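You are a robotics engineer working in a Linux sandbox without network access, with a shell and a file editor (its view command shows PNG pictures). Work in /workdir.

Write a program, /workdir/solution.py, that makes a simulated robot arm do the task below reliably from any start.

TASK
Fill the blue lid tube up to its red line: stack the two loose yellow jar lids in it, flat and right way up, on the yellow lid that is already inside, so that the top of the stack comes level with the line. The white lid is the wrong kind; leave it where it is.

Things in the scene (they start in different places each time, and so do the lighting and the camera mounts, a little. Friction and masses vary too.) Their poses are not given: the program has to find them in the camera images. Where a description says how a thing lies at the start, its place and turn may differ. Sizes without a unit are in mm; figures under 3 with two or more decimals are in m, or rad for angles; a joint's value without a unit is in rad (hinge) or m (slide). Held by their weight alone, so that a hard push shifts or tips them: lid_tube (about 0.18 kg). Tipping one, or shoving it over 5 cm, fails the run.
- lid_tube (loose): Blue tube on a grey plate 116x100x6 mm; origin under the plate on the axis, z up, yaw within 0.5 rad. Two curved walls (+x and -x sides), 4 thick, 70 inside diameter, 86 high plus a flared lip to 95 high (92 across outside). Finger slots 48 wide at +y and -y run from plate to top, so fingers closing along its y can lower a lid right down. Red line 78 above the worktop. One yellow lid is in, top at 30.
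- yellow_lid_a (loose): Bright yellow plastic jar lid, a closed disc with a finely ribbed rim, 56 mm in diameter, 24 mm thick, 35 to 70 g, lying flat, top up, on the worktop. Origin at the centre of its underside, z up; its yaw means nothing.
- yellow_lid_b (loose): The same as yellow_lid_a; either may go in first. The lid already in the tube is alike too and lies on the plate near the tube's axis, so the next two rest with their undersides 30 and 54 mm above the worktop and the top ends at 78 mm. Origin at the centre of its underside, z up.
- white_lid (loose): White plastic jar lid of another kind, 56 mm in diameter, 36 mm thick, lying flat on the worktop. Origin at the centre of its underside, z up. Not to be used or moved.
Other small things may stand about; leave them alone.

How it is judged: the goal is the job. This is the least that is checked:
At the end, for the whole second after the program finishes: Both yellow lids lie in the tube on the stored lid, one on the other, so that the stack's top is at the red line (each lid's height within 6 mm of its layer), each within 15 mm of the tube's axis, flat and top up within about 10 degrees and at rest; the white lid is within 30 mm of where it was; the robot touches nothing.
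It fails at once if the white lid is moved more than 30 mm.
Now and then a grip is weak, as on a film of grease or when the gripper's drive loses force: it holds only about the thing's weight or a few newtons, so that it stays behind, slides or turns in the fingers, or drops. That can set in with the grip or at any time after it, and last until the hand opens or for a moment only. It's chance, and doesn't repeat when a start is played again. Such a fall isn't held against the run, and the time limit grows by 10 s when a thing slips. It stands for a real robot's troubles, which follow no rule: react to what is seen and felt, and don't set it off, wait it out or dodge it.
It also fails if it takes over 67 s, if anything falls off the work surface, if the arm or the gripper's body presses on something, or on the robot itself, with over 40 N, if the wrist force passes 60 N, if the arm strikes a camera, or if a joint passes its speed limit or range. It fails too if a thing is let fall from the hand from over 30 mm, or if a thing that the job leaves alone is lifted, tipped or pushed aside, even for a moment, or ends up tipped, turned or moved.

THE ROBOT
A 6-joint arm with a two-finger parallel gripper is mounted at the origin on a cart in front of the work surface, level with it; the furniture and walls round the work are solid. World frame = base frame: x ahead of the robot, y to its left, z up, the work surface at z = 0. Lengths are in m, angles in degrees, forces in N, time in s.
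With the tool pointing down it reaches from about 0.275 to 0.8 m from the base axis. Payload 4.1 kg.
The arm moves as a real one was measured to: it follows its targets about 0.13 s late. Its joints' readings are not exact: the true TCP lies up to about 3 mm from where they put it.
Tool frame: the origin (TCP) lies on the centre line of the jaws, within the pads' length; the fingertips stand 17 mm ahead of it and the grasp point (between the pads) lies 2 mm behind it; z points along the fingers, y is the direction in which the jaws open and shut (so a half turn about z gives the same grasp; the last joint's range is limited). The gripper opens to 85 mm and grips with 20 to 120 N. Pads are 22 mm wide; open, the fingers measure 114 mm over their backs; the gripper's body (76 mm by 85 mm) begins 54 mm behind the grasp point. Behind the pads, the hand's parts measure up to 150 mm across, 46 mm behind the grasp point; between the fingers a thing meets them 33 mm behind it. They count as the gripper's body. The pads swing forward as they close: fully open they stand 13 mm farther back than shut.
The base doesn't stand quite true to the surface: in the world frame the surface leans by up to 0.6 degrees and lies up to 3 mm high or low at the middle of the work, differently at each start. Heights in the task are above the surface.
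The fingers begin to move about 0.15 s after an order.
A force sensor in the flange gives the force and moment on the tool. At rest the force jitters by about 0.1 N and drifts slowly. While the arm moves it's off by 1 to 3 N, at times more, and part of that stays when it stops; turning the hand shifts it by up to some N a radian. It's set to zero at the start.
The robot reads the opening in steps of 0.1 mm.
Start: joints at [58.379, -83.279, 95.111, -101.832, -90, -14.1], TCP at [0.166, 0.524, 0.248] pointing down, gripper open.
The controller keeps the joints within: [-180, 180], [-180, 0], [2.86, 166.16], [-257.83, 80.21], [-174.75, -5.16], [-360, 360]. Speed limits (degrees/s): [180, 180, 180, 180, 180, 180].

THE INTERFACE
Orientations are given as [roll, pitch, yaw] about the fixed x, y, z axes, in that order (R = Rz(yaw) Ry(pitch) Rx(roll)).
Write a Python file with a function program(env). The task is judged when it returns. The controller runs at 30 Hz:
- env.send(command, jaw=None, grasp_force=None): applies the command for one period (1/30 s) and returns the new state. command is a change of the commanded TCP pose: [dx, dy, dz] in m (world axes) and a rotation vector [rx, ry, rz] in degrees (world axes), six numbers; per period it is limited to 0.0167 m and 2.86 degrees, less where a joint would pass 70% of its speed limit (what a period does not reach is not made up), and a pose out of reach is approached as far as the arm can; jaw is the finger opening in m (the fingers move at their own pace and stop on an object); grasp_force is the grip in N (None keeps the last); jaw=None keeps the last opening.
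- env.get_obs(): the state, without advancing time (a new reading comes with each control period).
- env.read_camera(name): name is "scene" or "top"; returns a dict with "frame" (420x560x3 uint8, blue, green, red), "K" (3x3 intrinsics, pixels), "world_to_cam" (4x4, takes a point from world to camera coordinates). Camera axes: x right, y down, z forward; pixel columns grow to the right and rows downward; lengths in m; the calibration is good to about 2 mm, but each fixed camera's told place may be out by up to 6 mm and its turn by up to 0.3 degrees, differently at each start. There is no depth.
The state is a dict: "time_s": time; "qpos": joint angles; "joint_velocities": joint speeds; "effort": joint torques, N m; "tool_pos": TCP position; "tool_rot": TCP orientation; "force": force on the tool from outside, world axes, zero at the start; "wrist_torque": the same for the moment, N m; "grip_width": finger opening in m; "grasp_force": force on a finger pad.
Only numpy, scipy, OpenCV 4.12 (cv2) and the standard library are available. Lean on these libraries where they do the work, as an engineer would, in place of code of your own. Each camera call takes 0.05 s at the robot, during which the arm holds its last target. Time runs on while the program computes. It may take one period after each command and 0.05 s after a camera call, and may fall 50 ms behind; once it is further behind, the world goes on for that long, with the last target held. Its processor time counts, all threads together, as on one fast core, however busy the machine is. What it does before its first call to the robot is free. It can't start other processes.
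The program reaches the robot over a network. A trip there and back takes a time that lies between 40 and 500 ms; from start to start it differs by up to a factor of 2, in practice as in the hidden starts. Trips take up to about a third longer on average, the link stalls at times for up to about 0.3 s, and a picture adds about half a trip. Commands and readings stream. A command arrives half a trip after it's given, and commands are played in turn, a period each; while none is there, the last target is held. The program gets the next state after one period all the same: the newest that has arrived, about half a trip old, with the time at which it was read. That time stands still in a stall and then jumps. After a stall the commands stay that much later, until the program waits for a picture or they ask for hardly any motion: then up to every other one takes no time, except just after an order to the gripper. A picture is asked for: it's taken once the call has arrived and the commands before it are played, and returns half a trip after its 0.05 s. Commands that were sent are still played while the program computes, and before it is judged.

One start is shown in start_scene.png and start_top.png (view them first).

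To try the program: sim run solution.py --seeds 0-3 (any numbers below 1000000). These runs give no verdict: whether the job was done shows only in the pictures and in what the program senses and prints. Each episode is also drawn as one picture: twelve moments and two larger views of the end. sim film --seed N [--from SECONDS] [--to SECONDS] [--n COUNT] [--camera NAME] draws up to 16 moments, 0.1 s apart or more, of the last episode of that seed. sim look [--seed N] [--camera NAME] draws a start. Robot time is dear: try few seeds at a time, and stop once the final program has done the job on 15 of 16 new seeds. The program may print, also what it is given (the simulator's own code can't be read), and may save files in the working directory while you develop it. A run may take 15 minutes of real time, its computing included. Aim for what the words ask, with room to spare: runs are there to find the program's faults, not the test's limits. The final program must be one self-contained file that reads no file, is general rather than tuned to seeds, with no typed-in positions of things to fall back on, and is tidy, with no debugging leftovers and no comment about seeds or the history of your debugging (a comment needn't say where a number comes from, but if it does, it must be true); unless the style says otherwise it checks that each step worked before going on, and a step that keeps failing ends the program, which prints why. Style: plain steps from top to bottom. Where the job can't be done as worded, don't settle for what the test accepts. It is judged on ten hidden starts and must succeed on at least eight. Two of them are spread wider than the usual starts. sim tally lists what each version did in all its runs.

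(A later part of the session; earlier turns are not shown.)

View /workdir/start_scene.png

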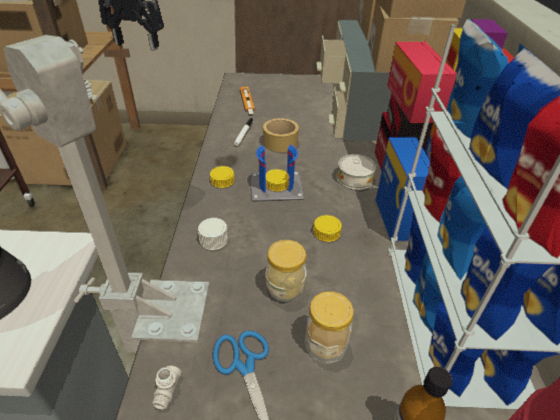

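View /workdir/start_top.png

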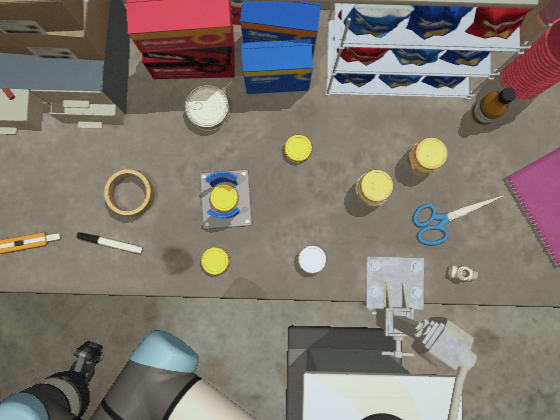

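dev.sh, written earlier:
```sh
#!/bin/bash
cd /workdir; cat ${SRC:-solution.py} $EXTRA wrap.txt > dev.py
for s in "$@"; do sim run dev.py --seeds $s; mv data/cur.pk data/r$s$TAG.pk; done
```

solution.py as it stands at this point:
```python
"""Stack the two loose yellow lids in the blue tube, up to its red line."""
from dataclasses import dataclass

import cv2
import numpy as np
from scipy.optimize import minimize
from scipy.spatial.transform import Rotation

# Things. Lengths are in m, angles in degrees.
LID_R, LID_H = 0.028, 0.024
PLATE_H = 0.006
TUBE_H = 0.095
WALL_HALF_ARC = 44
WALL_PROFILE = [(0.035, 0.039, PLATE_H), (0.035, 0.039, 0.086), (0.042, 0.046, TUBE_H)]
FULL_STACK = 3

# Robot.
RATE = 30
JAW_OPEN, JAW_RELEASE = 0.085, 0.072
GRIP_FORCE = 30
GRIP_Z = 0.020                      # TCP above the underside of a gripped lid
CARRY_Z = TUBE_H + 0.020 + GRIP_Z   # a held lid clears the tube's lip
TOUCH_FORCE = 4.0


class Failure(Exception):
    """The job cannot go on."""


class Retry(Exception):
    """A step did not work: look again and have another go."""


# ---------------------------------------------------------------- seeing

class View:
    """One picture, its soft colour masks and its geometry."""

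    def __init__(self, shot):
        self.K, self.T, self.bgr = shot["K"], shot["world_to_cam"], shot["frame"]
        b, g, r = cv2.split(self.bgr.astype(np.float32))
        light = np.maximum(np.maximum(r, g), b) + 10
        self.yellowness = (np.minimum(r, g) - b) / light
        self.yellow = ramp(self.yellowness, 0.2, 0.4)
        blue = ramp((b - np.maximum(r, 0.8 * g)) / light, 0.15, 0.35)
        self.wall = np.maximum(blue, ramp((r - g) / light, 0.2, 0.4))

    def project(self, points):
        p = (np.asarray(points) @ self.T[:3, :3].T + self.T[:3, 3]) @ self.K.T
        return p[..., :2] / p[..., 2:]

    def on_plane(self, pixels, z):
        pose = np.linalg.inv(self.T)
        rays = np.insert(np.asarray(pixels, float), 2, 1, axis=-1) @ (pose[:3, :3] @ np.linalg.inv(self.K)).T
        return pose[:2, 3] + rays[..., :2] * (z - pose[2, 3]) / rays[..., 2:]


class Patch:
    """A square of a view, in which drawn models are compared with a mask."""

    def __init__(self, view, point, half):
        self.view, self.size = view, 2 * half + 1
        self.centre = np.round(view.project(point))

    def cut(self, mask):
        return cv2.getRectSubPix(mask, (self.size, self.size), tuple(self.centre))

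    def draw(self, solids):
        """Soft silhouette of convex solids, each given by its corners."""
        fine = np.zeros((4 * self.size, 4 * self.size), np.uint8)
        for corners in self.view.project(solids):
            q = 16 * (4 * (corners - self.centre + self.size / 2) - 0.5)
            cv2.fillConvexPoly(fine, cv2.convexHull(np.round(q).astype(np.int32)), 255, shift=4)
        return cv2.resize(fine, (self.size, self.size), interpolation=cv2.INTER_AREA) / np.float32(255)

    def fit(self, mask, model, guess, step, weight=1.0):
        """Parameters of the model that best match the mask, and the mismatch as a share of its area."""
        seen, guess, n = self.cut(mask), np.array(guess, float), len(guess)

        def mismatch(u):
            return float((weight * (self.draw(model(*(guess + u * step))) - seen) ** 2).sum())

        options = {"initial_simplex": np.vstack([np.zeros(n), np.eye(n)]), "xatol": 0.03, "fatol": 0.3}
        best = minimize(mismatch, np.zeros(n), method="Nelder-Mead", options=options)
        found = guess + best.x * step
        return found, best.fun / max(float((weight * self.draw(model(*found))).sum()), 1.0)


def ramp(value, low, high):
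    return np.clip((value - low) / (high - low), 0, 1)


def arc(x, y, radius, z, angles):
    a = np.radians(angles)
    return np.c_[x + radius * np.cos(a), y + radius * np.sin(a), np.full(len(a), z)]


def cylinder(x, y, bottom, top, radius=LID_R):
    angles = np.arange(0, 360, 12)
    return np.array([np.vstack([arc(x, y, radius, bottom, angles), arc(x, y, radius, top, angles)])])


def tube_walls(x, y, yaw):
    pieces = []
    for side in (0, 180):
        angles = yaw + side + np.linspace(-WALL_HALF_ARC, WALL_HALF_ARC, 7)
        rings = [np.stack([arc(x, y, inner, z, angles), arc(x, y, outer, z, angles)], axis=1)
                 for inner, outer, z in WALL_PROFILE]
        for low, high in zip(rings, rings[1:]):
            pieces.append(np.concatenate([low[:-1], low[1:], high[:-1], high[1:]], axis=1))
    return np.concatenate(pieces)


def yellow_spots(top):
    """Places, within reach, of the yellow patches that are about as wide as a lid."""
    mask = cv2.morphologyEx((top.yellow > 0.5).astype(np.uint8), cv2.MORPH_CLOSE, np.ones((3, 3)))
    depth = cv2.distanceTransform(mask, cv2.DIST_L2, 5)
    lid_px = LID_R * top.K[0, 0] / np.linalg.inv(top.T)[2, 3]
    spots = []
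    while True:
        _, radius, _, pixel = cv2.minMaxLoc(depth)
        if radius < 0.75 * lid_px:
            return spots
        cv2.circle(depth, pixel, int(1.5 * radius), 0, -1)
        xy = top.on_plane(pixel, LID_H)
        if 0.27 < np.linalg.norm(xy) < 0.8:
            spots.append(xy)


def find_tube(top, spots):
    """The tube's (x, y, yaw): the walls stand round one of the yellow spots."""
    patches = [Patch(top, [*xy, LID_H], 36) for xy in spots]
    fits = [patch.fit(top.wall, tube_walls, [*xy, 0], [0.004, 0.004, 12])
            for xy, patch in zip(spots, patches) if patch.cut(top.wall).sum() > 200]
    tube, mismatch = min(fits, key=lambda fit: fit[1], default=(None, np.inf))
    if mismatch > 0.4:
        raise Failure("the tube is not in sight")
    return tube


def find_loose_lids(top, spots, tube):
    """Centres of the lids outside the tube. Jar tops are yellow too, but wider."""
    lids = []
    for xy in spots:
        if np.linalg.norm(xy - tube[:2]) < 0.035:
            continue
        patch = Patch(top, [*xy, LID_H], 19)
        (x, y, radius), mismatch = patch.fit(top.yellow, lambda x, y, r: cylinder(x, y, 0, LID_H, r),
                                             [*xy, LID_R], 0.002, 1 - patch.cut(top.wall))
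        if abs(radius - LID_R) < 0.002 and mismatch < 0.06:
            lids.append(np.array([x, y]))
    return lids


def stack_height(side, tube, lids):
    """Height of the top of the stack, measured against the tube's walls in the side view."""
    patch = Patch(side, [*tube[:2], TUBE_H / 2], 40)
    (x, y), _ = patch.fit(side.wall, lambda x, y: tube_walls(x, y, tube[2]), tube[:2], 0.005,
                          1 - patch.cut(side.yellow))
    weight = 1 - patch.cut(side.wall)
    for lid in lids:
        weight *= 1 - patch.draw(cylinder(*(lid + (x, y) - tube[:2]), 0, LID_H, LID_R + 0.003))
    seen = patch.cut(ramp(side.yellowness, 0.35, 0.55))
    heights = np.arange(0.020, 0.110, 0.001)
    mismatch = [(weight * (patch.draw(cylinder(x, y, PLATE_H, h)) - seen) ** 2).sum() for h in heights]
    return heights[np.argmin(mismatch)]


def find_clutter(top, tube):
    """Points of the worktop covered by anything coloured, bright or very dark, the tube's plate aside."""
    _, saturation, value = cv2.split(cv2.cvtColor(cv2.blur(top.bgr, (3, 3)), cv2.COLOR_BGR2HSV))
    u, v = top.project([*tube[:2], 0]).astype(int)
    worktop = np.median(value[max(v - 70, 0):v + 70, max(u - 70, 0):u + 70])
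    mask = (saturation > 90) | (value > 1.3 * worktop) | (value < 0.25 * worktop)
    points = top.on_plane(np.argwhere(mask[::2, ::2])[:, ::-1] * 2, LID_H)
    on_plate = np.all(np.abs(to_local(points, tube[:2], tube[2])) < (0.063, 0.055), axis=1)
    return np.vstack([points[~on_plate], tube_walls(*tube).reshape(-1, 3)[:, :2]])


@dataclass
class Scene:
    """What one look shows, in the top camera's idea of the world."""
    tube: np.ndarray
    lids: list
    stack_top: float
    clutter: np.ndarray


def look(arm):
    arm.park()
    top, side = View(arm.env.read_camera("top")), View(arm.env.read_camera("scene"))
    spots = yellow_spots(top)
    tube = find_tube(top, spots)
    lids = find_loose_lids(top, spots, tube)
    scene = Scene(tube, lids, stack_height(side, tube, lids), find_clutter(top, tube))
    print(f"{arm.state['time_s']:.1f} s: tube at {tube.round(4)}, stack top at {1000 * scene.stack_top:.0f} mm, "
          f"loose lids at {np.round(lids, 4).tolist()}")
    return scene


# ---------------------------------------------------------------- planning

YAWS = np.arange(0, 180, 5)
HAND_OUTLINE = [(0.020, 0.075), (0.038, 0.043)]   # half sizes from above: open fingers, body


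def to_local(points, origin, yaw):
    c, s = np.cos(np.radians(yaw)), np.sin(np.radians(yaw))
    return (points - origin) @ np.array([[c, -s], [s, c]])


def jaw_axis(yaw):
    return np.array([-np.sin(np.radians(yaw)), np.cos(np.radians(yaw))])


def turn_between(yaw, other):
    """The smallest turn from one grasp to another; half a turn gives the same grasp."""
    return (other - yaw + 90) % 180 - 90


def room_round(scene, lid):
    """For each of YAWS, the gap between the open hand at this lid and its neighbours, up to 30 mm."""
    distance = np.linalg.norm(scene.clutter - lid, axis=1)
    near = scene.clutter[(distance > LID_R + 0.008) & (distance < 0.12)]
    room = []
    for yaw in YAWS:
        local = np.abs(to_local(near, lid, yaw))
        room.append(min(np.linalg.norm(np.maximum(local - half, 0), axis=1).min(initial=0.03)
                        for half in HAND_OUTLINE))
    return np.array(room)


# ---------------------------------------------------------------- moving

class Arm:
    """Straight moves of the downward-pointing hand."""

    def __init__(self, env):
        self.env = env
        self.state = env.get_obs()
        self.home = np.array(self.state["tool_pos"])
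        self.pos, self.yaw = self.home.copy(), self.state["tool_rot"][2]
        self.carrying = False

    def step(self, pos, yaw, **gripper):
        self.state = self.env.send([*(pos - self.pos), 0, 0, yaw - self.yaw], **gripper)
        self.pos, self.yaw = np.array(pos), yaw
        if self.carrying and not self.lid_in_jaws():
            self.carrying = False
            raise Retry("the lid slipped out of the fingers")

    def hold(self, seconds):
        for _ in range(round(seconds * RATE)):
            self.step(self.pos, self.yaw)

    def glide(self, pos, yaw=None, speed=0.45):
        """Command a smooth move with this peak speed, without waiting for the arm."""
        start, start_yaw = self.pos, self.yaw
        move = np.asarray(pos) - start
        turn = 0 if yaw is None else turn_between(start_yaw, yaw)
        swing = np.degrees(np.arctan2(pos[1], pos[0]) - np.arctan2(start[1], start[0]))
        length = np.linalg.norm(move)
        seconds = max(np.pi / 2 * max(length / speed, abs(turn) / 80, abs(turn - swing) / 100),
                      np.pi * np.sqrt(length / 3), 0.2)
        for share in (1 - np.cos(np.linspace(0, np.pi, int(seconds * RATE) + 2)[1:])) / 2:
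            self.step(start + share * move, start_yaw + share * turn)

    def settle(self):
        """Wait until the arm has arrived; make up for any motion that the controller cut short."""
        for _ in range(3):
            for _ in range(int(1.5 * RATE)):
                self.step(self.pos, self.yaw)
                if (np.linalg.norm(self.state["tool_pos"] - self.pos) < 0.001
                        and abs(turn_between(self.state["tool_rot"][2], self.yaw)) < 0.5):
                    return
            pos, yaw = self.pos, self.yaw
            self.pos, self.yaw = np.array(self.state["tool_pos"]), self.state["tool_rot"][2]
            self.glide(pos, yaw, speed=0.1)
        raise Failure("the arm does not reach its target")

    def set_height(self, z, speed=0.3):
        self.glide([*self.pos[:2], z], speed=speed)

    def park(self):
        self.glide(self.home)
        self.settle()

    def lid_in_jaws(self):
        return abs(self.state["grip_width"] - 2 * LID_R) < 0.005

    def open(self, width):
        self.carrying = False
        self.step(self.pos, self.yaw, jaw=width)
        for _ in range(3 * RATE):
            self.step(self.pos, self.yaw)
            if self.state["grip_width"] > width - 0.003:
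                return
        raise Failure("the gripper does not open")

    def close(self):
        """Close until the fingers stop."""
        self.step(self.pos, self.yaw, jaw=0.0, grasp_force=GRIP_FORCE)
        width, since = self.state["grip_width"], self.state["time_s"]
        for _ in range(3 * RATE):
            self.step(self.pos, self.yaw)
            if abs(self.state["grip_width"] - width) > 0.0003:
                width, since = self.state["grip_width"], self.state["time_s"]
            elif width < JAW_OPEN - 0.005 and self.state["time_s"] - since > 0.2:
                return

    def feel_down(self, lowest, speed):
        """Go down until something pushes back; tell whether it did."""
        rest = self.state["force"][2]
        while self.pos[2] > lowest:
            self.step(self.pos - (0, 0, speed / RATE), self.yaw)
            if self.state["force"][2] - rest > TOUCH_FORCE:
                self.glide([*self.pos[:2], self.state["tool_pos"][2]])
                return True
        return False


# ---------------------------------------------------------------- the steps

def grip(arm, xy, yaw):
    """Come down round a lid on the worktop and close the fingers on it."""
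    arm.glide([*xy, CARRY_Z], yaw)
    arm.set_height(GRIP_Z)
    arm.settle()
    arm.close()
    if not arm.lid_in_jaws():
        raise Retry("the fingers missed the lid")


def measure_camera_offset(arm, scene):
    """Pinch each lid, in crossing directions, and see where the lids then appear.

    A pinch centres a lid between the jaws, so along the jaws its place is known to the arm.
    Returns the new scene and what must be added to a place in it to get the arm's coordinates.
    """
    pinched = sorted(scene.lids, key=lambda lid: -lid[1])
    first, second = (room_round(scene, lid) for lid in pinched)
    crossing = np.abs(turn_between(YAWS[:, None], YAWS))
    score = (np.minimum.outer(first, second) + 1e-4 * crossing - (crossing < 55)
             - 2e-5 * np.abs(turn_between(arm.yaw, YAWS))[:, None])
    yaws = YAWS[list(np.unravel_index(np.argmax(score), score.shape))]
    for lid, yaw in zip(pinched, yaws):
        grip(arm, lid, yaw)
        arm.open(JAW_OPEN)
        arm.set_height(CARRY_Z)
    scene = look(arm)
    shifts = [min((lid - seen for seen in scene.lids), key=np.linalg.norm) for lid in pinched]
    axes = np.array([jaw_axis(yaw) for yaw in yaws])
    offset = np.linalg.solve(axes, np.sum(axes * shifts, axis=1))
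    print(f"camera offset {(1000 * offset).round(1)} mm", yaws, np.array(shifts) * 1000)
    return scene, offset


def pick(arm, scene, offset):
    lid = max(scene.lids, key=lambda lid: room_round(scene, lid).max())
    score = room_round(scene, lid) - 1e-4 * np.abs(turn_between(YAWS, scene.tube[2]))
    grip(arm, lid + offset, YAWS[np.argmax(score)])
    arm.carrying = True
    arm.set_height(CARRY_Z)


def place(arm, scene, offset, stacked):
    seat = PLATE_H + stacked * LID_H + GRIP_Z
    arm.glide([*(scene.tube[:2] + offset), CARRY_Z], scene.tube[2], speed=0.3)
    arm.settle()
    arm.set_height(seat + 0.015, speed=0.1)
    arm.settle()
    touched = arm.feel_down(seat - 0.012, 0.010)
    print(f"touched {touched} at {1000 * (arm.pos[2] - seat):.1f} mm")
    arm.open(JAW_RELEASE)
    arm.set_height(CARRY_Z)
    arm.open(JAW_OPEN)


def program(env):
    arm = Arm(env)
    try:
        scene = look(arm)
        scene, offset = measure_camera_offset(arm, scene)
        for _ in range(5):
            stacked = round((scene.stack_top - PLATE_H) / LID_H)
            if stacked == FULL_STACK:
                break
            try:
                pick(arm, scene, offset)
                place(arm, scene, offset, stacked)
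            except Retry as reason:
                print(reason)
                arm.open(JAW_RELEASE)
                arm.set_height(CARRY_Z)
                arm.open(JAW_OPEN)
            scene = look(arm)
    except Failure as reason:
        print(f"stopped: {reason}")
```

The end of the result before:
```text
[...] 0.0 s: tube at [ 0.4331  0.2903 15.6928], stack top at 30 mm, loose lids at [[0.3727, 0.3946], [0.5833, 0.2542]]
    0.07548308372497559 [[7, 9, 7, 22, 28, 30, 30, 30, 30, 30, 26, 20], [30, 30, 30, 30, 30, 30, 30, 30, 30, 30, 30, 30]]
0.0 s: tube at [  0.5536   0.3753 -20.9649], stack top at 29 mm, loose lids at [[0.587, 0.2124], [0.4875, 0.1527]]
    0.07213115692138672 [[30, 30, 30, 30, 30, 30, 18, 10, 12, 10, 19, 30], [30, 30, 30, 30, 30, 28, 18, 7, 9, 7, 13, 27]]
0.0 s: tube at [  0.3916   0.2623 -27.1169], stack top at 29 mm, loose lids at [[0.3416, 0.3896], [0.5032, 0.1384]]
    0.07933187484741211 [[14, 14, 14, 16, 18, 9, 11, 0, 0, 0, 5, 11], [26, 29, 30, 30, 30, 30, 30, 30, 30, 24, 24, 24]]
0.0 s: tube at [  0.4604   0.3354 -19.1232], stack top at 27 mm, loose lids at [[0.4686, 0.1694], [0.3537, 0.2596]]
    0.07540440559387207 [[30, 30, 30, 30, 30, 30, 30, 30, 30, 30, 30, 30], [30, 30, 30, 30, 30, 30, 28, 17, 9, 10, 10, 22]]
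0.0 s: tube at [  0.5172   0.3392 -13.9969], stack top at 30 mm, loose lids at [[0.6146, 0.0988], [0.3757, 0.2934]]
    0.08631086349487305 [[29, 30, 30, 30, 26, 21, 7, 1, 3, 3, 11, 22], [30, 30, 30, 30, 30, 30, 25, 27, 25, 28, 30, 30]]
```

```bash
cd /workdir; cat > t3.py <<'E'
from solution import *
tiles=[]
for i in range(12):
    d=np.load(f'data/s{i}.npz')
    top=View({k:d['top_'+k] for k in ('frame','K','world_to_cam')})
    sp=yellow_spots(top);tube=find_tube(top,sp);c=find_clutter(top,tube)
    im=top.bgr.copy()
    for u,v in top.project(np.insert(c,2,LID_H,axis=1)).round().astype(int): cv2.circle(im,(int(u),int(v)),0,(255,0,255),-1)
    tiles.append(im[60:320,120:460])
m=np.vstack([np.hstack(tiles[i:i+4]) for i in range(0,12,4)])
cv2.imwrite('pics/m.png',cv2.resize(m,None,fx=1.4,fy=1.4))
E
python3 t3.py; ./dev.sh 0; ls pics
```

View /workdir/pics/m.png

```text
seed 0: ran (36.42 s, 0.39 s of it while the program computed)
  peaks (forces smoothed over 0.04 s; joint_speed as a share of its limit): {'wrist_N': 37.35, 'joint_speed': 0.4}
  printed:
    0.2 s: tube at [  0.4416   0.3948 -27.931 ], stack top at 28 mm, loose lids at [[0.603, 0.2294], [0.3907, 0.2433]]
    11.2 s: tube at [  0.4417   0.3951 -27.6566], stack top at 28 mm, loose lids at [[0.6031, 0.2278], [0.3962, 0.2429]]
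    camera offset [-5.4  2.1] mm [ 85 175] [[-5.50574671  0.41503139]
     [-0.02459564  1.60531003]]
    touched True at 1.0 mm
    23.0 s: tube at [  0.4417   0.3951 -27.6882], stack top at 53 mm, loose lids at [[0.3962, 0.2429]]
    touched True at 1.2 mm
    34.6 s: tube at [  0.4417   0.3953 -27.8712], stack top at 79 mm, loose lids at []
seed 0 drawn, picture: /workdir/pics/film_17_0.png
1 run
film_17_0.png
look_1.png
look_2.png
look_3.png
m.png
m2.png
```

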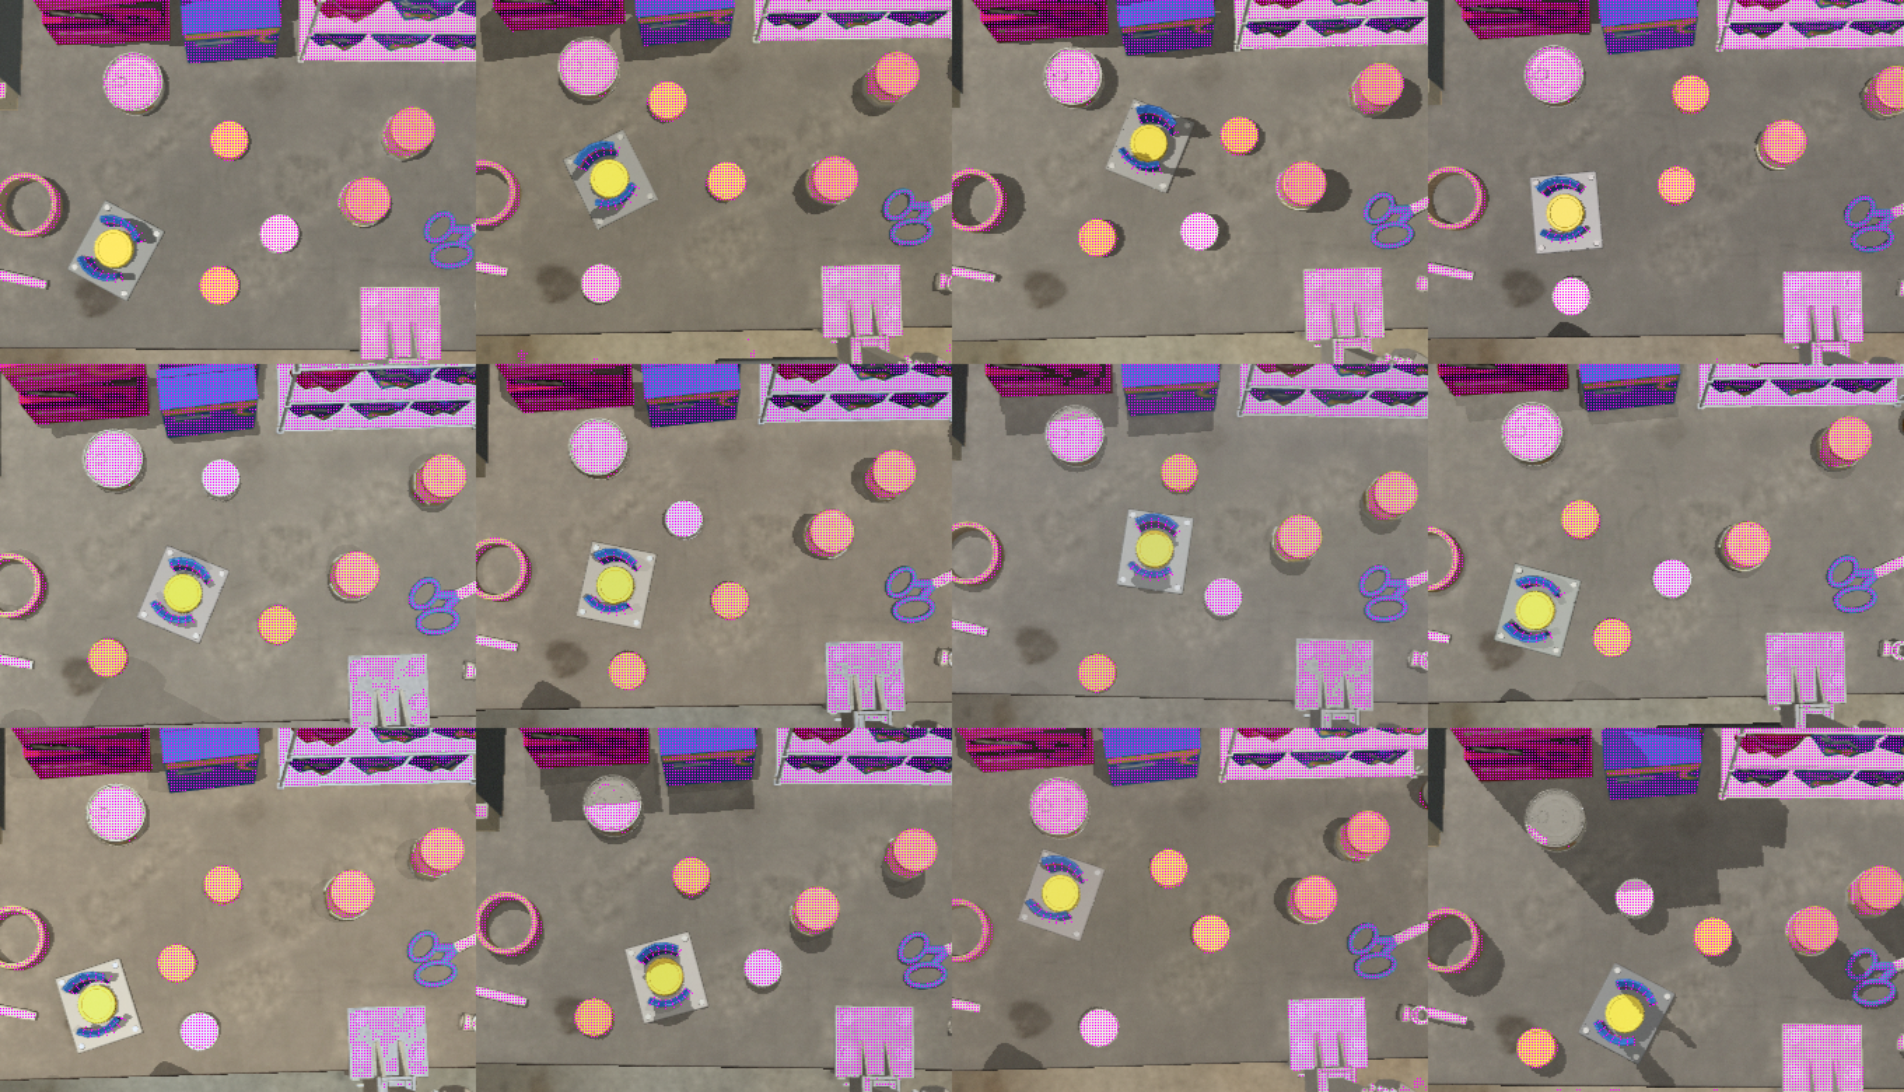

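View /workdir/pics/film_17_0.png

```bash
cd /workdir; python3 -c "import matplotlib" ; cat > tr.py <<'E'
import pickle,sys,numpy as np
np.set_printoptions(precision=1,suppress=True,linewidth=200)
L=pickle.load(open(f'data/r{sys.argv[1]}.pk','rb'));a,b=float(sys.argv[2]),float(sys.argv[3]);k=int(sys.argv[4]) if len(sys.argv)>4 else 1
for c,kw,o in L['st'][::k]:
    if a<=o['time_s']<=b: print('%.2f'%o['time_s'],o['tool_pos']*1000,'dz%.2f'%(c[2]*1000),'F',o['force'],'M',o['wrist_torque']*100,'w %.1f g %.1f'%(o['grip_width']*1000,o['grasp_force']),kw or '')
E
python3 tr.py 0 13.5 18.5 3; python3 tr.py 0 18.5 21.3
```

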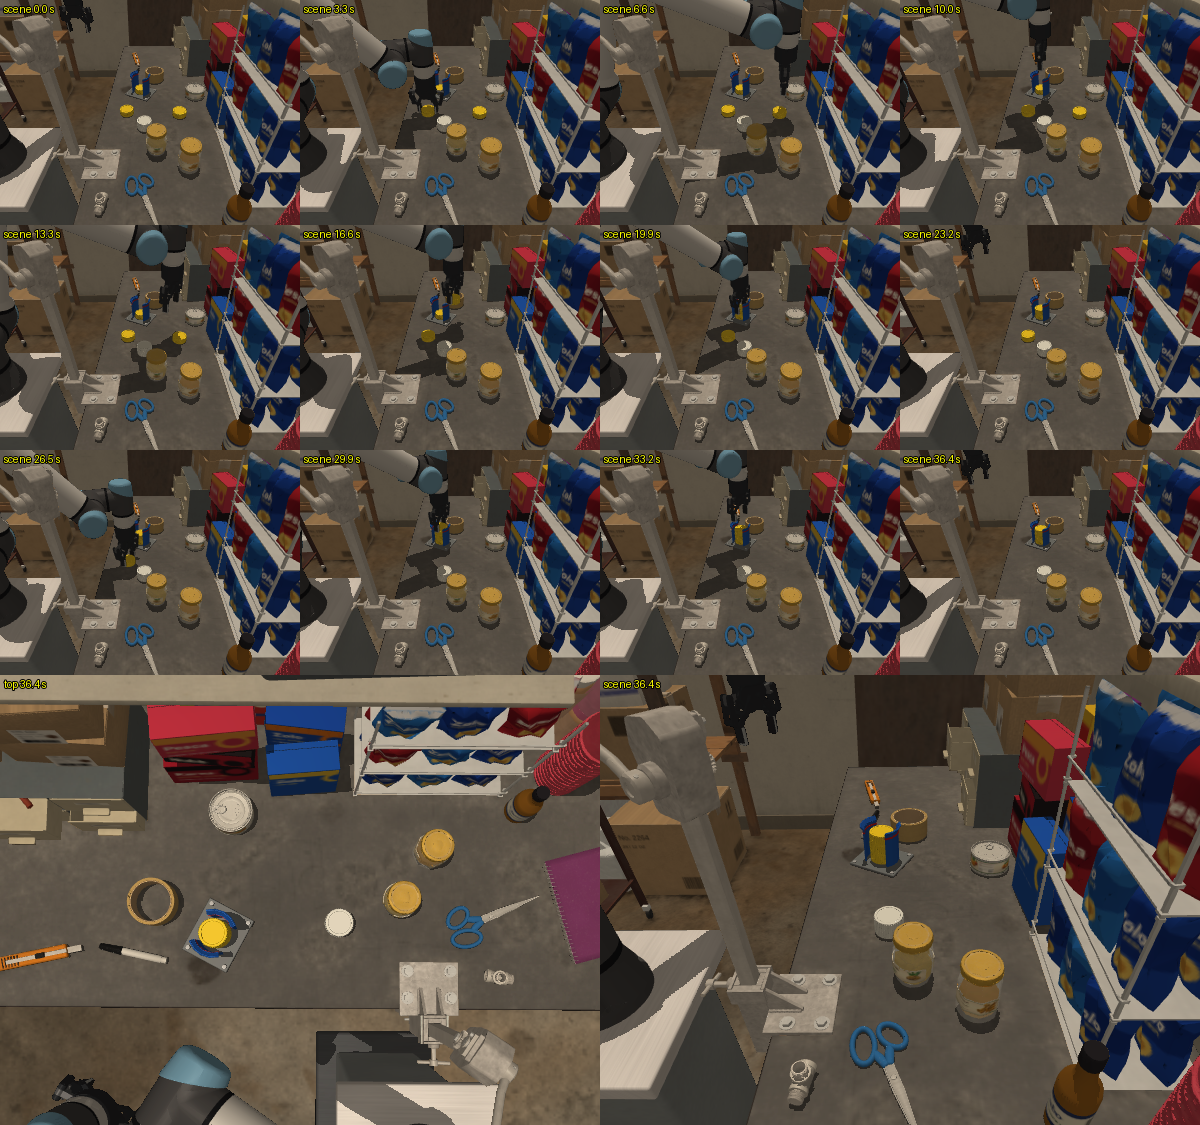

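```text
13.51 [589.1 235.7 137.2] dz-0.78 F [ 4.1 -7.  -0.5] M [-31.4 -20.5  -7. ] w 85.0 g 0.0 
13.61 [595.4 231.3 135.5] dz-5.19 F [ 4.3 -7.9 -0.4] M [-31.9 -20.   -7.3] w 85.0 g 0.0 
13.71 [597.4 230.1 131.8] dz-8.35 F [ 3.7 -8.1  0.9] M [-28.3 -15.7  -7.8] w 85.0 g 0.0 
13.81 [598.  230.  119.1] dz-9.50 F [ 2.4 -8.7  2.1] M [-27.1 -13.1  -7.7] w 85.0 g 0.0 
13.91 [598.2 229.9  97. ] dz-8.35 F [ 3.4 -9.5  1.2] M [-29.3 -14.4  -8.1] w 85.0 g 0.0 
14.00 [598.1 229.9  72.4] dz-5.19 F [ 4.  -6.8  1.7] M [-26.5 -16.9  -8.2] w 85.0 g 0.0 
14.11 [597.8 229.9  45.2] dz-0.78 F [ 4.  -7.4  0.4] M [-25.1 -12.8  -8.2] w 85.0 g 0.0 
14.21 [597.5 229.8  28. ] dz0.00 F [ 4.5 -7.4 -1.1] M [-26.1 -12.8  -7.1] w 85.0 g 0.0 
14.31 [597.5 229.8  21.5] dz0.00 F [ 3.7 -7.5 -0.3] M [-26.3 -12.7  -8.3] w 85.0 g 0.0 
14.41 [597.6 229.8  20.2] dz0.00 F [ 4.1 -8.1  0.1] M [-28.1 -14.8  -8.8] w 85.0 g 0.0 
14.51 [597.7 229.8  20. ] dz0.00 F [ 4.1 -7.9  0.5] M [-28.3 -13.9  -8.9] w 85.0 g 0.0 
14.61 [597.7 229.8  20. ] dz0.00 F [ 4.  -8.4  0.2] M [-28.4 -12.8  -8.1] w 80.5 g 0.0 
14.71 [597.7 229.8  20. ] dz0.00 F [ 4.2 -8.3  0.1] M [-28.3 -13.1  -8.5] w 67.0 g 0.0 
14.81 [597.9 229.9  20.2] dz0.00 F [ 4.8 -7.7  2.1] M [-23.2 -19.7  -8. ] w 54.9 g 32.3 
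14.91 [597.9 229.9  20.3] dz0.00 F [ 3.9 -8.1  2.7] M [-25.8 -15.2  -8.3] w 54.9 g 32.6 
15.01 [597.9 229.9  20.3] dz0.00 F [ 3.7 -8.2  2.9] M [-25.7 -15.2  -8.8] w 54.9 g 32.6 
15.11 [597.9 229.9  20.3] dz3.81 F [ 4.3 -8.2  2.3] M [-25.6 -15.3  -8.6] w 54.9 g 32.6 
15.20 [597.6 229.8  21. ] dz7.49 F [ 4.  -8.7 -1.4] M [-28.6 -13.   -8.5] w 54.9 g 32.4 
15.31 [597.4 229.8  30.3] dz9.37 F [ 2.9 -8.  -3.6] M [-28.4 -14.1  -8.1] w 54.9 g 32.4 
15.41 [597.5 229.8  49.7] dz8.98 F [ 4.  -8.9 -0.7] M [-27.2 -11.2  -7.5] w 54.9 g 32.4 
15.51 [597.9 229.9  75.6] dz6.43 F [ 4.2 -8.3 -1.5] M [-28.2 -14.2  -7.4] w 54.9 g 32.4 
15.61 [598.1 229.9 101.9] dz2.33 F [ 5.7 -7.9  0. ] M [-23.8 -16.1  -8. ] w 54.9 g 32.4 
15.71 [598.2 229.9 122.4] dz0.00 F [ 5.5 -7.7  1.7] M [-26.3 -14.9  -8.6] w 54.9 g 32.4 
15.81 [597.9 230.1 132.3] dz0.00 F [ 4.  -8.4 -0.1] M [-31.2 -15.8  -8. ] w 54.9 g 32.4 
15.91 [595.4 232.4 134.5] dz0.00 F [ 4.8 -7.4 -1.7] M [-34.7 -20.1  -8.3] w 54.9 g 32.4 
16.01 [588.7 239.1 134.8] dz0.00 F [ 4.2 -8.4  0.5] M [-35.4 -22.5  -8.3] w 54.9 g 32.4 
16.11 [577.7 250.6 134.9] dz0.00 F [ 4.8 -9.   0.1] M [-35.  -20.7  -8.5] w 54.9 g 32.4 
16.21 [562.9 266.2 134.9] dz0.00 F [ 4.8 -9.8 -1.8] M [-32.4 -18.7  -7.8] w 54.9 g 32.4 
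16.31 [545.1 284.8 134.9] dz0.00 F [ 4.2 -9.8 -0.5] M [-30.4 -15.8  -8.2] w 54.9 g 32.4 
16.40 [527.1 303.5 134.9] dz0.00 F [ 2.2 -9.6 -0.2] M [-29.2 -15.3  -8.6] w 54.9 g 32.4 
16.51 [505.7 325.7 135. ] dz0.00 F [ 2.9 -4.6 -0.2] M [ 4.3 12.8 -8.9] w 54.9 g 32.4 
16.61 [494.2 337.4 135. ] dz0.00 F [ 5.6 -9.1 -1.4] M [-43.1 -28.7  -8.5] w 54.9 g 32.4 
16.71 [480.  352.2 134.9] dz0.00 F [ 4.3 -6.5 -1. ] M [-27.1 -17.   -9.6] w 54.9 g 32.4 
16.81 [464.3 368.5 134.9] dz0.00 F [ 4.4 -6.9  0.2] M [-23.   -9.7  -7.9] w 54.9 g 32.4 
16.91 [451.1 382.1 135. ] dz0.00 F [ 4.5 -7.8 -1.5] M [-20.5  -5.8  -8.1] w 54.9 g 32.4 
17.01 [442.  391.4 135. ] dz0.00 F [ 4.  -8.6 -0.2] M [-20.4  -5.6  -8.1] w 54.9 g 32.4 
17.11 [437.7 395.8 135. ] dz0.00 F [ 3.9 -7.1  0.4] M [-20.8  -8.5  -8.3] w 54.9 g 32.4 
17.21 [436.6 396.9 135. ] dz-0.16 F [ 4.3 -7.7 -1.5] M [-24.9 -11.8  -8.2] w 54.9 g 32.4 
17.31 [436.4 397.1 135. ] dz-1.09 F [ 3.9 -8.1 -1.4] M [-27.7 -13.4  -8.3] w 54.9 g 32.4 
17.41 [436.4 397.2 134.4] dz-1.93 F [ 4.6 -8.5 -1.3] M [-29.9 -14.4  -8.4] w 54.9 g 32.4 
17.51 [436.4 397.2 131.9] dz-2.62 F [ 4.1 -8.7 -1.5] M [-30.3 -13.1  -8.7] w 54.9 g 32.4 
17.60 [436.4 397.2 127.4] dz-3.09 F [ 3.7 -7.1 -1.9] M [-26.5 -11.3  -6.7] w 54.9 g 32.4 
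17.71 [436.4 397.2 119.8] dz-3.32 F [ 2.8 -7.2 -0.2] M [-23.  -14.3  -6.6] w 54.9 g 32.4 
17.80 [436.4 397.2 111.8] dz-3.27 F [ 4.4 -7.4  0.5] M [-24.8 -13.   -7.7] w 54.9 g 32.4 
17.91 [436.4 397.2 101.5] dz-2.96 F [ 4.3 -7.  -0.8] M [-27.1 -15.5  -7.6] w 54.9 g 32.4 
18.01 [436.4 397.2  91.7] dz-2.41 F [ 3.9 -7.1 -1. ] M [-25.9 -17.2  -8.2] w 54.9 g 32.4 
18.11 [436.4 397.1  82.6] dz-1.67 F [ 3.7 -7.5 -1.1] M [-26.5 -13.3  -8.9] w 54.9 g 32.4 
18.21 [436.4 397.1  75. ] dz-0.79 F [ 2.5 -8.1 -1.5] M [-26.2 -11.1  -7.3] w 54.9 g 32.4 
18.31 [436.4 397.1  69.3] dz0.00 F [ 4.1 -8.5 -0.5] M [-29.  -13.9  -8.3] w 54.9 g 32.4 
18.41 [436.3 397.1  66.1] dz0.00 F [ 4.  -7.9 -0.3] M [-26.7 -14.5  -7.8] w 54.9 g 32.4 
18.51 [436.3 397.1  65.1] dz-0.33 F [ 4.1 -7.6  0.2] M [-26.5 -15.5  -7.6] w 54.9 g 32.4 
18.54 [436.3 397.1  65. ] dz-0.33 F [ 4.3 -7.7  0.4] M [-25.7 -15.9  -8.5] w 54.9 g 32.4 
18.57 [436.3 397.1  65. ] dz-0.33 F [ 4.2 -7.7  0.7] M [-25.5 -15.4  -8.3] w 54.9 g 32.4 
18.61 [436.3 397.1  64.9] dz-0.33 F [ 3.9 -7.9  0.1] M [-26.5 -15.7  -8.4] w 54.9 g 32.4 
18.63 [436.4 397.1  64.8] dz-0.33 F [ 4.2 -7.6 -0.6] M [-25.8 -14.   -7.2] w 54.9 g 32.4 
18.68 [436.4 397.1  64.5] dz-0.33 F [ 4.3 -7.3 -0.1] M [-25.3 -14.1  -8.7] w 54.9 g 32.4 
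18.71 [436.4 397.1  64.2] dz-0.33 F [ 4.  -7.3 -0.1] M [-26.6 -14.4  -6.9] w 54.9 g 32.4 
18.74 [436.4 397.1  63.9] dz-0.33 F [ 3.5 -7.8 -0.2] M [-26.  -11.9  -7.1] w 54.9 g 32.4 
18.77 [436.4 397.1  63.6] dz-0.33 F [ 3.9 -7.5 -0.5] M [-25.5 -12.8  -7.8] w 54.9 g 32.4 
18.81 [436.4 397.1  63.3] dz-0.33 F [ 4.4 -6.9 -0.2] M [-25.1 -13.9  -8. ] w 54.9 g 32.4 
18.84 [436.4 397.1  62.9] dz-0.33 F [ 3.6 -7.3 -1. ] M [-27.1 -13.8  -8.1] w 54.9 g 32.4 
18.88 [436.4 397.1  62.6] dz-0.33 F [ 4.2 -7.8 -0.7] M [-27.4 -14.7  -8.3] w 54.9 g 32.4 
18.91 [436.4 397.1  62.3] dz-0.33 F [ 5.1 -8.2 -0.6] M [-28.2 -16.4  -8.7] w 54.9 g 32.4 
18.94 [436.4 397.1  61.9] dz-0.33 F [ 4.9 -8.2 -0.4] M [-27.5 -16.6  -8.8] w 54.9 g 32.4 
18.98 [436.4 397.1  61.6] dz-0.33 F [ 3.9 -8.4 -0.9] M [-27.4 -15.4  -9. ] w 54.9 g 32.4 
19.00 [436.4 397.1  61.4] dz-0.33 F [ 4.  -8.8 -0.6] M [-27.2 -15.2  -8.9] w 54.9 g 32.4 
19.04 [436.4 397.1  60.9] dz-0.33 F [ 4.3 -8.3 -0.7] M [-28.  -16.1  -9. ] w 54.9 g 32.4 
19.07 [436.3 397.1  60.7] dz-0.33 F [ 4.1 -8.2 -0.7] M [-27.7 -15.6  -9.8] w 54.9 g 32.4 
19.11 [436.4 397.1  60.3] dz-0.33 F [ 4.5 -7.9 -0.2] M [-25.5 -16.2  -8.3] w 54.9 g 32.4 
19.14 [436.4 397.1  59.9] dz-0.33 F [ 4.  -7.9 -0.6] M [-25.9 -15.5  -7.5] w 54.9 g 32.4 
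19.18 [436.4 397.1  59.6] dz-0.33 F [ 3.9 -6.8 -0.5] M [-23.  -13.7  -7.7] w 54.9 g 32.4 
19.21 [436.4 397.1  59.3] dz-0.33 F [ 4.  -7.2 -0.6] M [-23.9 -15.4  -8.1] w 54.9 g 32.4 
19.23 [436.4 397.1  59. ] dz-0.33 F [ 3.8 -6.6 -0. ] M [-24.6 -14.8  -7.8] w 54.9 g 32.4 
19.27 [436.3 397.1  58.7] dz-0.33 F [ 3.8 -7.2 -0.8] M [-25.8 -14.2  -8.8] w 54.9 g 32.4 
19.31 [436.4 397.1  58.3] dz-0.33 F [ 3.5 -7.5 -1. ] M [-25.4 -13.5  -8. ] w 54.9 g 32.4 
19.33 [436.4 397.1  58. ] dz-0.33 F [ 3.2 -7.7 -1.5] M [-26.1 -12.2  -7.4] w 54.9 g 32.4 
19.38 [436.4 397.1  57.6] dz-0.33 F [ 3.2 -7.8 -1.6] M [-26.5 -11.4  -7.5] w 54.9 g 32.4 
19.41 [436.4 397.1  57.3] dz-0.33 F [ 3.7 -7.6 -1. ] M [-25.4 -13.6  -7. ] w 54.9 g 32.4 
19.44 [436.3 397.1  56.9] dz-0.33 F [ 3.9 -7.4 -1. ] M [-26.6 -14.2  -8.2] w 54.9 g 32.4 
19.48 [436.4 397.1  56.6] dz-0.33 F [ 3.9 -7.5 -1. ] M [-24.2 -14.4  -7.7] w 54.9 g 32.4 
19.51 [436.3 397.1  56.3] dz-0.33 F [ 4.4 -7.7 -0.5] M [-25.5 -14.   -8.2] w 54.9 g 32.4 
19.54 [436.4 397.1  55.9] dz-0.33 F [ 4.6 -7.5 -0.1] M [-24.5 -15.8  -7.7] w 54.9 g 32.4 
19.57 [436.4 397.1  55.6] dz-0.33 F [ 5.  -7.  -0.2] M [-24.  -17.9  -6.3] w 54.9 g 32.4 
19.60 [436.3 397.1  55.4] dz-0.33 F [ 4.9 -6.8 -0.4] M [-23.3 -15.2  -7.7] w 54.9 g 32.4 
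19.64 [436.4 397.1  54.9] dz-0.33 F [ 4.3 -6.4  0.1] M [-23.5 -14.7  -7.6] w 54.9 g 32.4 
19.68 [436.4 397.1  54.6] dz-0.33 F [ 4.  -7.1 -0.3] M [-24.2 -13.5  -7.6] w 54.9 g 32.4 
19.71 [436.4 397.1  54.3] dz-0.33 F [ 4.  -7.4  0.4] M [-24.  -15.5  -7.5] w 54.9 g 32.4 
19.74 [436.4 397.1  53.9] dz-0.33 F [ 3.7 -7.4  0.1] M [-23.9 -14.6  -7.2] w 54.9 g 32.4 
19.77 [436.4 397.1  53.6] dz-0.33 F [ 4.  -7.4 -0.1] M [-25.4 -15.6  -7.3] w 54.9 g 32.4 
19.81 [436.4 397.1  53.3] dz-0.33 F [ 4.5 -7.6 -0.5] M [-25.5 -13.4  -7.3] w 54.9 g 32.4 
19.84 [436.4 397.1  52.9] dz-0.33 F [ 4.  -7.5 -0.7] M [-24.4 -13.9  -7.9] w 54.9 g 32.4 
19.88 [436.3 397.1  52.6] dz-0.33 F [ 3.3 -7.8 -0.8] M [-24.4 -13.3  -7.2] w 54.9 g 32.4 
19.90 [436.4 397.1  52.4] dz-0.33 F [ 3.5 -7.5 -0.4] M [-25.4 -14.9  -8.1] w 54.9 g 32.4 
19.94 [436.4 397.1  51.9] dz-0.33 F [ 3.9 -7.4 -0.3] M [-25.1 -13.9  -8.1] w 54.9 g 32.4 
19.98 [436.4 397.1  51.6] dz-0.33 F [ 4.  -7.9 -0.2] M [-25.5 -13.3  -7.2] w 54.9 g 32.4 
20.01 [436.4 397.1  51.3] dz-0.33 F [ 3.8 -7.1 -0.6] M [-24.4 -13.8  -7.1] w 54.9 g 32.4 
20.04 [436.4 397.2  51. ] dz-0.33 F [ 2.4 -8.1  6.9] M [-45.9  19.4  -7.8] w 54.9 g 33.0 
20.07 [436.6 397.3  51. ] dz0.10 F [ 1.9 -8.4 11. ] M [-67.6  53.5  -7.5] w 54.9 g 33.4 
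20.11 [436.7 397.3  50.9] dz0.28 F [ 1.2 -9.7 15.1] M [-89.5  81.5  -6.7] w 54.9 g 33.8 
20.14 [436.8 397.4  50.8] dz0.41 F [ -0.3 -10.1  19. ] M [-107.   106.4   -7.5] w 54.9 g 34.1 
20.17 [436.9 397.4  50.8] dz0.45 F [ -0.7 -10.3  21.7] M [-120.7  123.    -8.4] w 54.9 g 34.4 
20.21 [437.  397.5  50.8] dz0.41 F [ -1.  -10.1  22.5] M [-127.9  129.5   -7.9] w 54.9 g 34.5 
20.24 [437.  397.5  50.8] dz0.28 F [ -0.5 -10.1  20.9] M [-120.9  117.5   -8.6] w 54.9 g 34.3 
20.27 [437.  397.5  50.9] dz0.10 F [ 1.5 -9.3 16. ] M [-86.6  64.5  -8.3] w 54.9 g 34.0 
20.30 [437.  397.5  50.9] dz0.00 F [ 3.1 -7.9 12.1] M [-52.8  17.4  -8.5] w 54.9 g 33.6 {'jaw': 0.072}
20.34 [436.9 397.5  51. ] dz0.00 F [ 5.7 -6.9  5.5] M [ -9.  -43.9  -8.3] w 54.9 g 32.9 
20.38 [436.8 397.4  51. ] dz0.00 F [ 4.9 -7.6  3.1] M [-18.3 -30.7  -8.7] w 54.9 g 32.7 
20.41 [436.7 397.3  51.1] dz0.00 F [ 4.4 -7.   1.9] M [-21.3 -26.1  -8.9] w 54.9 g 32.6 
20.44 [436.6 397.3  51.1] dz0.00 F [ 5.1 -7.3  1.1] M [-21.  -25.4  -7.9] w 54.9 g 32.5 
20.48 [436.5 397.2  51.1] dz0.00 F [ 5.1 -7.6  0.8] M [-19.5 -24.5  -8.5] w 54.9 g 32.5 
20.51 [436.5 397.2  51.1] dz0.00 F [ 5.1 -7.5  0.3] M [-19.1 -24.6  -8.8] w 54.9 g 32.5 
20.54 [436.4 397.2  51.1] dz0.00 F [ 4.7 -8.   0.2] M [-27.3 -15.   -9.1] w 58.5 g 0.0 
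20.57 [436.4 397.2  51. ] dz0.00 F [ 5.  -7.8 -0.1] M [-27.5 -14.6  -8.2] w 63.2 g 0.0 
20.61 [436.4 397.2  51. ] dz0.00 F [ 4.8 -7.7 -0.1] M [-26.5 -15.7  -9.1] w 67.9 g 0.0 
20.64 [436.4 397.2  51. ] dz0.00 F [ 5.  -8.2 -0.1] M [-25.8 -17.8  -9.1] w 71.5 g 0.0 
20.68 [436.4 397.2  51. ] dz0.81 F [ 4.9 -7.7 -0.4] M [-26.4 -17.2  -8.7] w 71.9 g 0.0 
20.71 [436.4 397.2  51. ] dz2.39 F [ 4.9 -7.3 -0.4] M [-26.4 -16.6  -8.9] w 71.9 g 0.0 
20.74 [436.4 397.2  51. ] dz3.88 F [ 4.6 -7.8 -0.4] M [-26.4 -15.9  -8.8] w 71.9 g 0.0 
20.77 [436.4 397.1  51. ] dz5.22 F [ 4.7 -7.8 -0.5] M [-25.9 -16.9  -8.9] w 71.9 g 0.0 
20.80 [436.3 397.1  51.2] dz6.36 F [ 4.7 -7.9 -0.7] M [-26.2 -15.5  -7.9] w 71.9 g 0.0 
20.84 [436.3 397.1  52. ] dz7.26 F [ 4.5 -8.2 -1.2] M [-28.1 -14.8  -7.9] w 71.9 g 0.0 
20.88 [436.2 397.   53.7] dz7.88 F [ 4.4 -8.  -1.9] M [-25.4 -12.4  -7.5] w 71.9 g 0.0 
20.91 [436.1 397.   56.4] dz8.19 F [ 3.9 -8.  -3.6] M [-28.  -11.8  -7.9] w 71.9 g 0.0 
20.94 [436.1 397.   60.4] dz8.19 F [ 3.4 -8.9 -2.1] M [-25.8 -14.8  -7.4] w 71.9 g 0.0 
20.98 [436.2 397.   65.5] dz7.88 F [ 5.  -8.5 -2.8] M [-23.7 -12.   -7.5] w 71.9 g 0.0 
21.01 [436.2 397.   71.5] dz7.26 F [ 2.9 -6.9 -2.3] M [-25.2 -13.5  -7.4] w 71.9 g 0.0 
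21.04 [436.3 397.1  78.4] dz6.36 F [ 2.5 -8.5 -1.4] M [-29.3 -13.2  -7.3] w 71.9 g 0.0 
21.07 [436.4 397.2  85.8] dz5.22 F [ 5.6 -8.  -1.3] M [-24.4 -14.6  -8.4] w 71.9 g 0.0 
21.11 [436.5 397.2  93.5] dz3.88 F [ 6.  -7.3  0.5] M [-25.2 -12.2  -7.7] w 71.9 g 0.0 
21.14 [436.6 397.3 101.1] dz2.39 F [ 4.3 -5.8  0.2] M [-24.  -13.7  -8. ] w 71.9 g 0.0 
21.18 [436.7 397.3 108.5] dz0.81 F [ 4.1 -8.4  0.2] M [-25.9 -12.3  -7.4] w 71.9 g 0.0 
21.21 [436.7 397.4 115.2] dz0.00 F [ 4.9 -8.4  1.7] M [-23.8 -15.   -7.4] w 71.9 g 0.0 {'jaw': 0.085}
21.24 [436.7 397.4 121.1] dz0.00 F [ 5.4 -7.8  1. ] M [-26.6 -13.   -7.4] w 71.9 g 0.0 
21.27 [436.8 397.4 125.9] dz0.00 F [ 4.2 -6.3  1. ] M [-24.8 -11.5  -7.4] w 71.9 g 0.0 
Traceback (most recent call last):
  File "<string>", line 1, in <module>
    import matplotlib
ModuleNotFoundError: No module named 'matplotlib'
```

```bash
cd /workdir; python3 - <<'E'
s=open('solution.py').read()
a=s.index("    def feel_down");b=s.index("# ---------------------------------------------------------------- the steps")
s=s[:a]+'''    def feel_down(self, lowest):
        """Creep down until something pushes back; tell whether it did.

        The command never leads the newest reading by much, which bounds the force however late readings are.
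        """
        forces = [self.state["force"][2]]
        while self.pos[2] > lowest:
            z = max(self.pos[2] - 0.012 / RATE, self.state["tool_pos"][2] - 0.0016)
            self.step(np.array([*self.pos[:2], z]), self.yaw)
            forces.append(self.state["force"][2])
            if forces[-1] - np.median(forces) > TOUCH_FORCE:
                self.step(np.array([*self.pos[:2], self.state["tool_pos"][2] + 0.0003]), self.yaw)
                return True
        return False


'''+s[b:]
s=s.replace("seat - 0.012, 0.010)","seat - 0.012)")
open('solution.py','w').write(s)
E
./dev.sh 1 2 3 4 5 11
```

```text
seed 1: stopped at 7.37 s: the arm or the gripper's body pressed on something with over 40 N (arm forearm on bench_can_opener_c7) (7.37 s, 0.08 s of it while the program computed)
  peaks (forces smoothed over 0.04 s; joint_speed as a share of its limit): {'wrist_N': 4.2, 'joint_speed': 0.4}
  printed:
    0.2 s: tube at [ 0.5153  0.3499 25.8616], stack top at 28 mm, loose lids at [[0.508, 0.1809], [0.627, 0.2642]]
seed 1 drawn, picture: /workdir/pics/film_18_1.png
1 run
seed 2: stopped at 6.74 s: the arm or the gripper's body pressed on something with over 40 N (arm forearm on bench_can_opener_c7) (6.74 s, 0.09 s of it while the program computed)
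  peaks (forces smoothed over 0.04 s; joint_speed as a share of its limit): {'wrist_N': 4.47, 'joint_speed': 0.55}
  printed:
    0.2 s: tube at [  0.5828   0.2609 -23.4126], stack top at 30 mm, loose lids at [[0.5924, 0.1274], [0.4464, 0.3424]]
seed 2 drawn, picture: /workdir/pics/film_19_2.png
1 run
seed 3: stopped at 2.91 s: the arm or the gripper's body pressed on something with over 40 N (arm forearm on bench_can_opener_c7) (2.91 s, 0.1 s of it while the program computed)
  peaks (forces smoothed over 0.04 s; joint_speed as a share of its limit): {'wrist_N': 1.87, 'joint_speed': 0.34}
  printed:
    0.2 s: tube at [0.478  0.3512 5.0579], stack top at 28 mm, loose lids at [[0.6519, 0.1644], [0.5157, 0.1874]]
seed 3 drawn, picture: /workdir/pics/film_20_3.png
1 run
seed 4: stopped at 5.92 s: the arm or the gripper's body pressed on something with over 40 N (arm forearm on bench_can_opener_c7) (5.92 s, 0.1 s of it while the program computed)
  peaks (forces smoothed over 0.04 s; joint_speed as a share of its limit): {'wrist_N': 5.27, 'joint_speed': 0.3}
  printed:
    0.2 s: tube at [  0.4788   0.2765 -24.4772], stack top at 28 mm, loose lids at [[0.4283, 0.1412], [0.3889, 0.3866]]
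seed 4 drawn, picture: /workdir/pics/film_21_4.png
1 run
seed 5: stopped at 6.00 s: the arm or the gripper's body pressed on something with over 40 N (arm forearm on bench_can_opener_c7) (6.0 s, 0.09 s of it while the program computed)
  peaks (forces smoothed over 0.04 s; joint_speed as a share of its limit): {'wrist_N': 5.73, 'joint_speed': 0.33}
  printed:
    0.2 s: tube at [  0.4765   0.3468 -12.6485], stack top at 29 mm, loose lids at [[0.4491, 0.1781], [0.3491, 0.3304]]
seed 5 drawn, picture: /workdir/pics/film_22_5.png
1 run
seed 11: stopped at 5.66 s: the arm or the gripper's body pressed on something with over 40 N (arm forearm on bench_can_opener_c7) (5.66 s, 0.08 s of it while the program computed)
  peaks (forces smoothed over 0.04 s; joint_speed as a share of its limit): {'wrist_N': 6.17, 'joint_speed': 0.27}
  printed:
    0.2 s: tube at [  0.3916   0.2622 -27.0897], stack top at 29 mm, loose lids at [[0.3415, 0.3894], [0.5032, 0.1385]]
seed 11 drawn, picture: /workdir/pics/film_23_11.png
1 run
```

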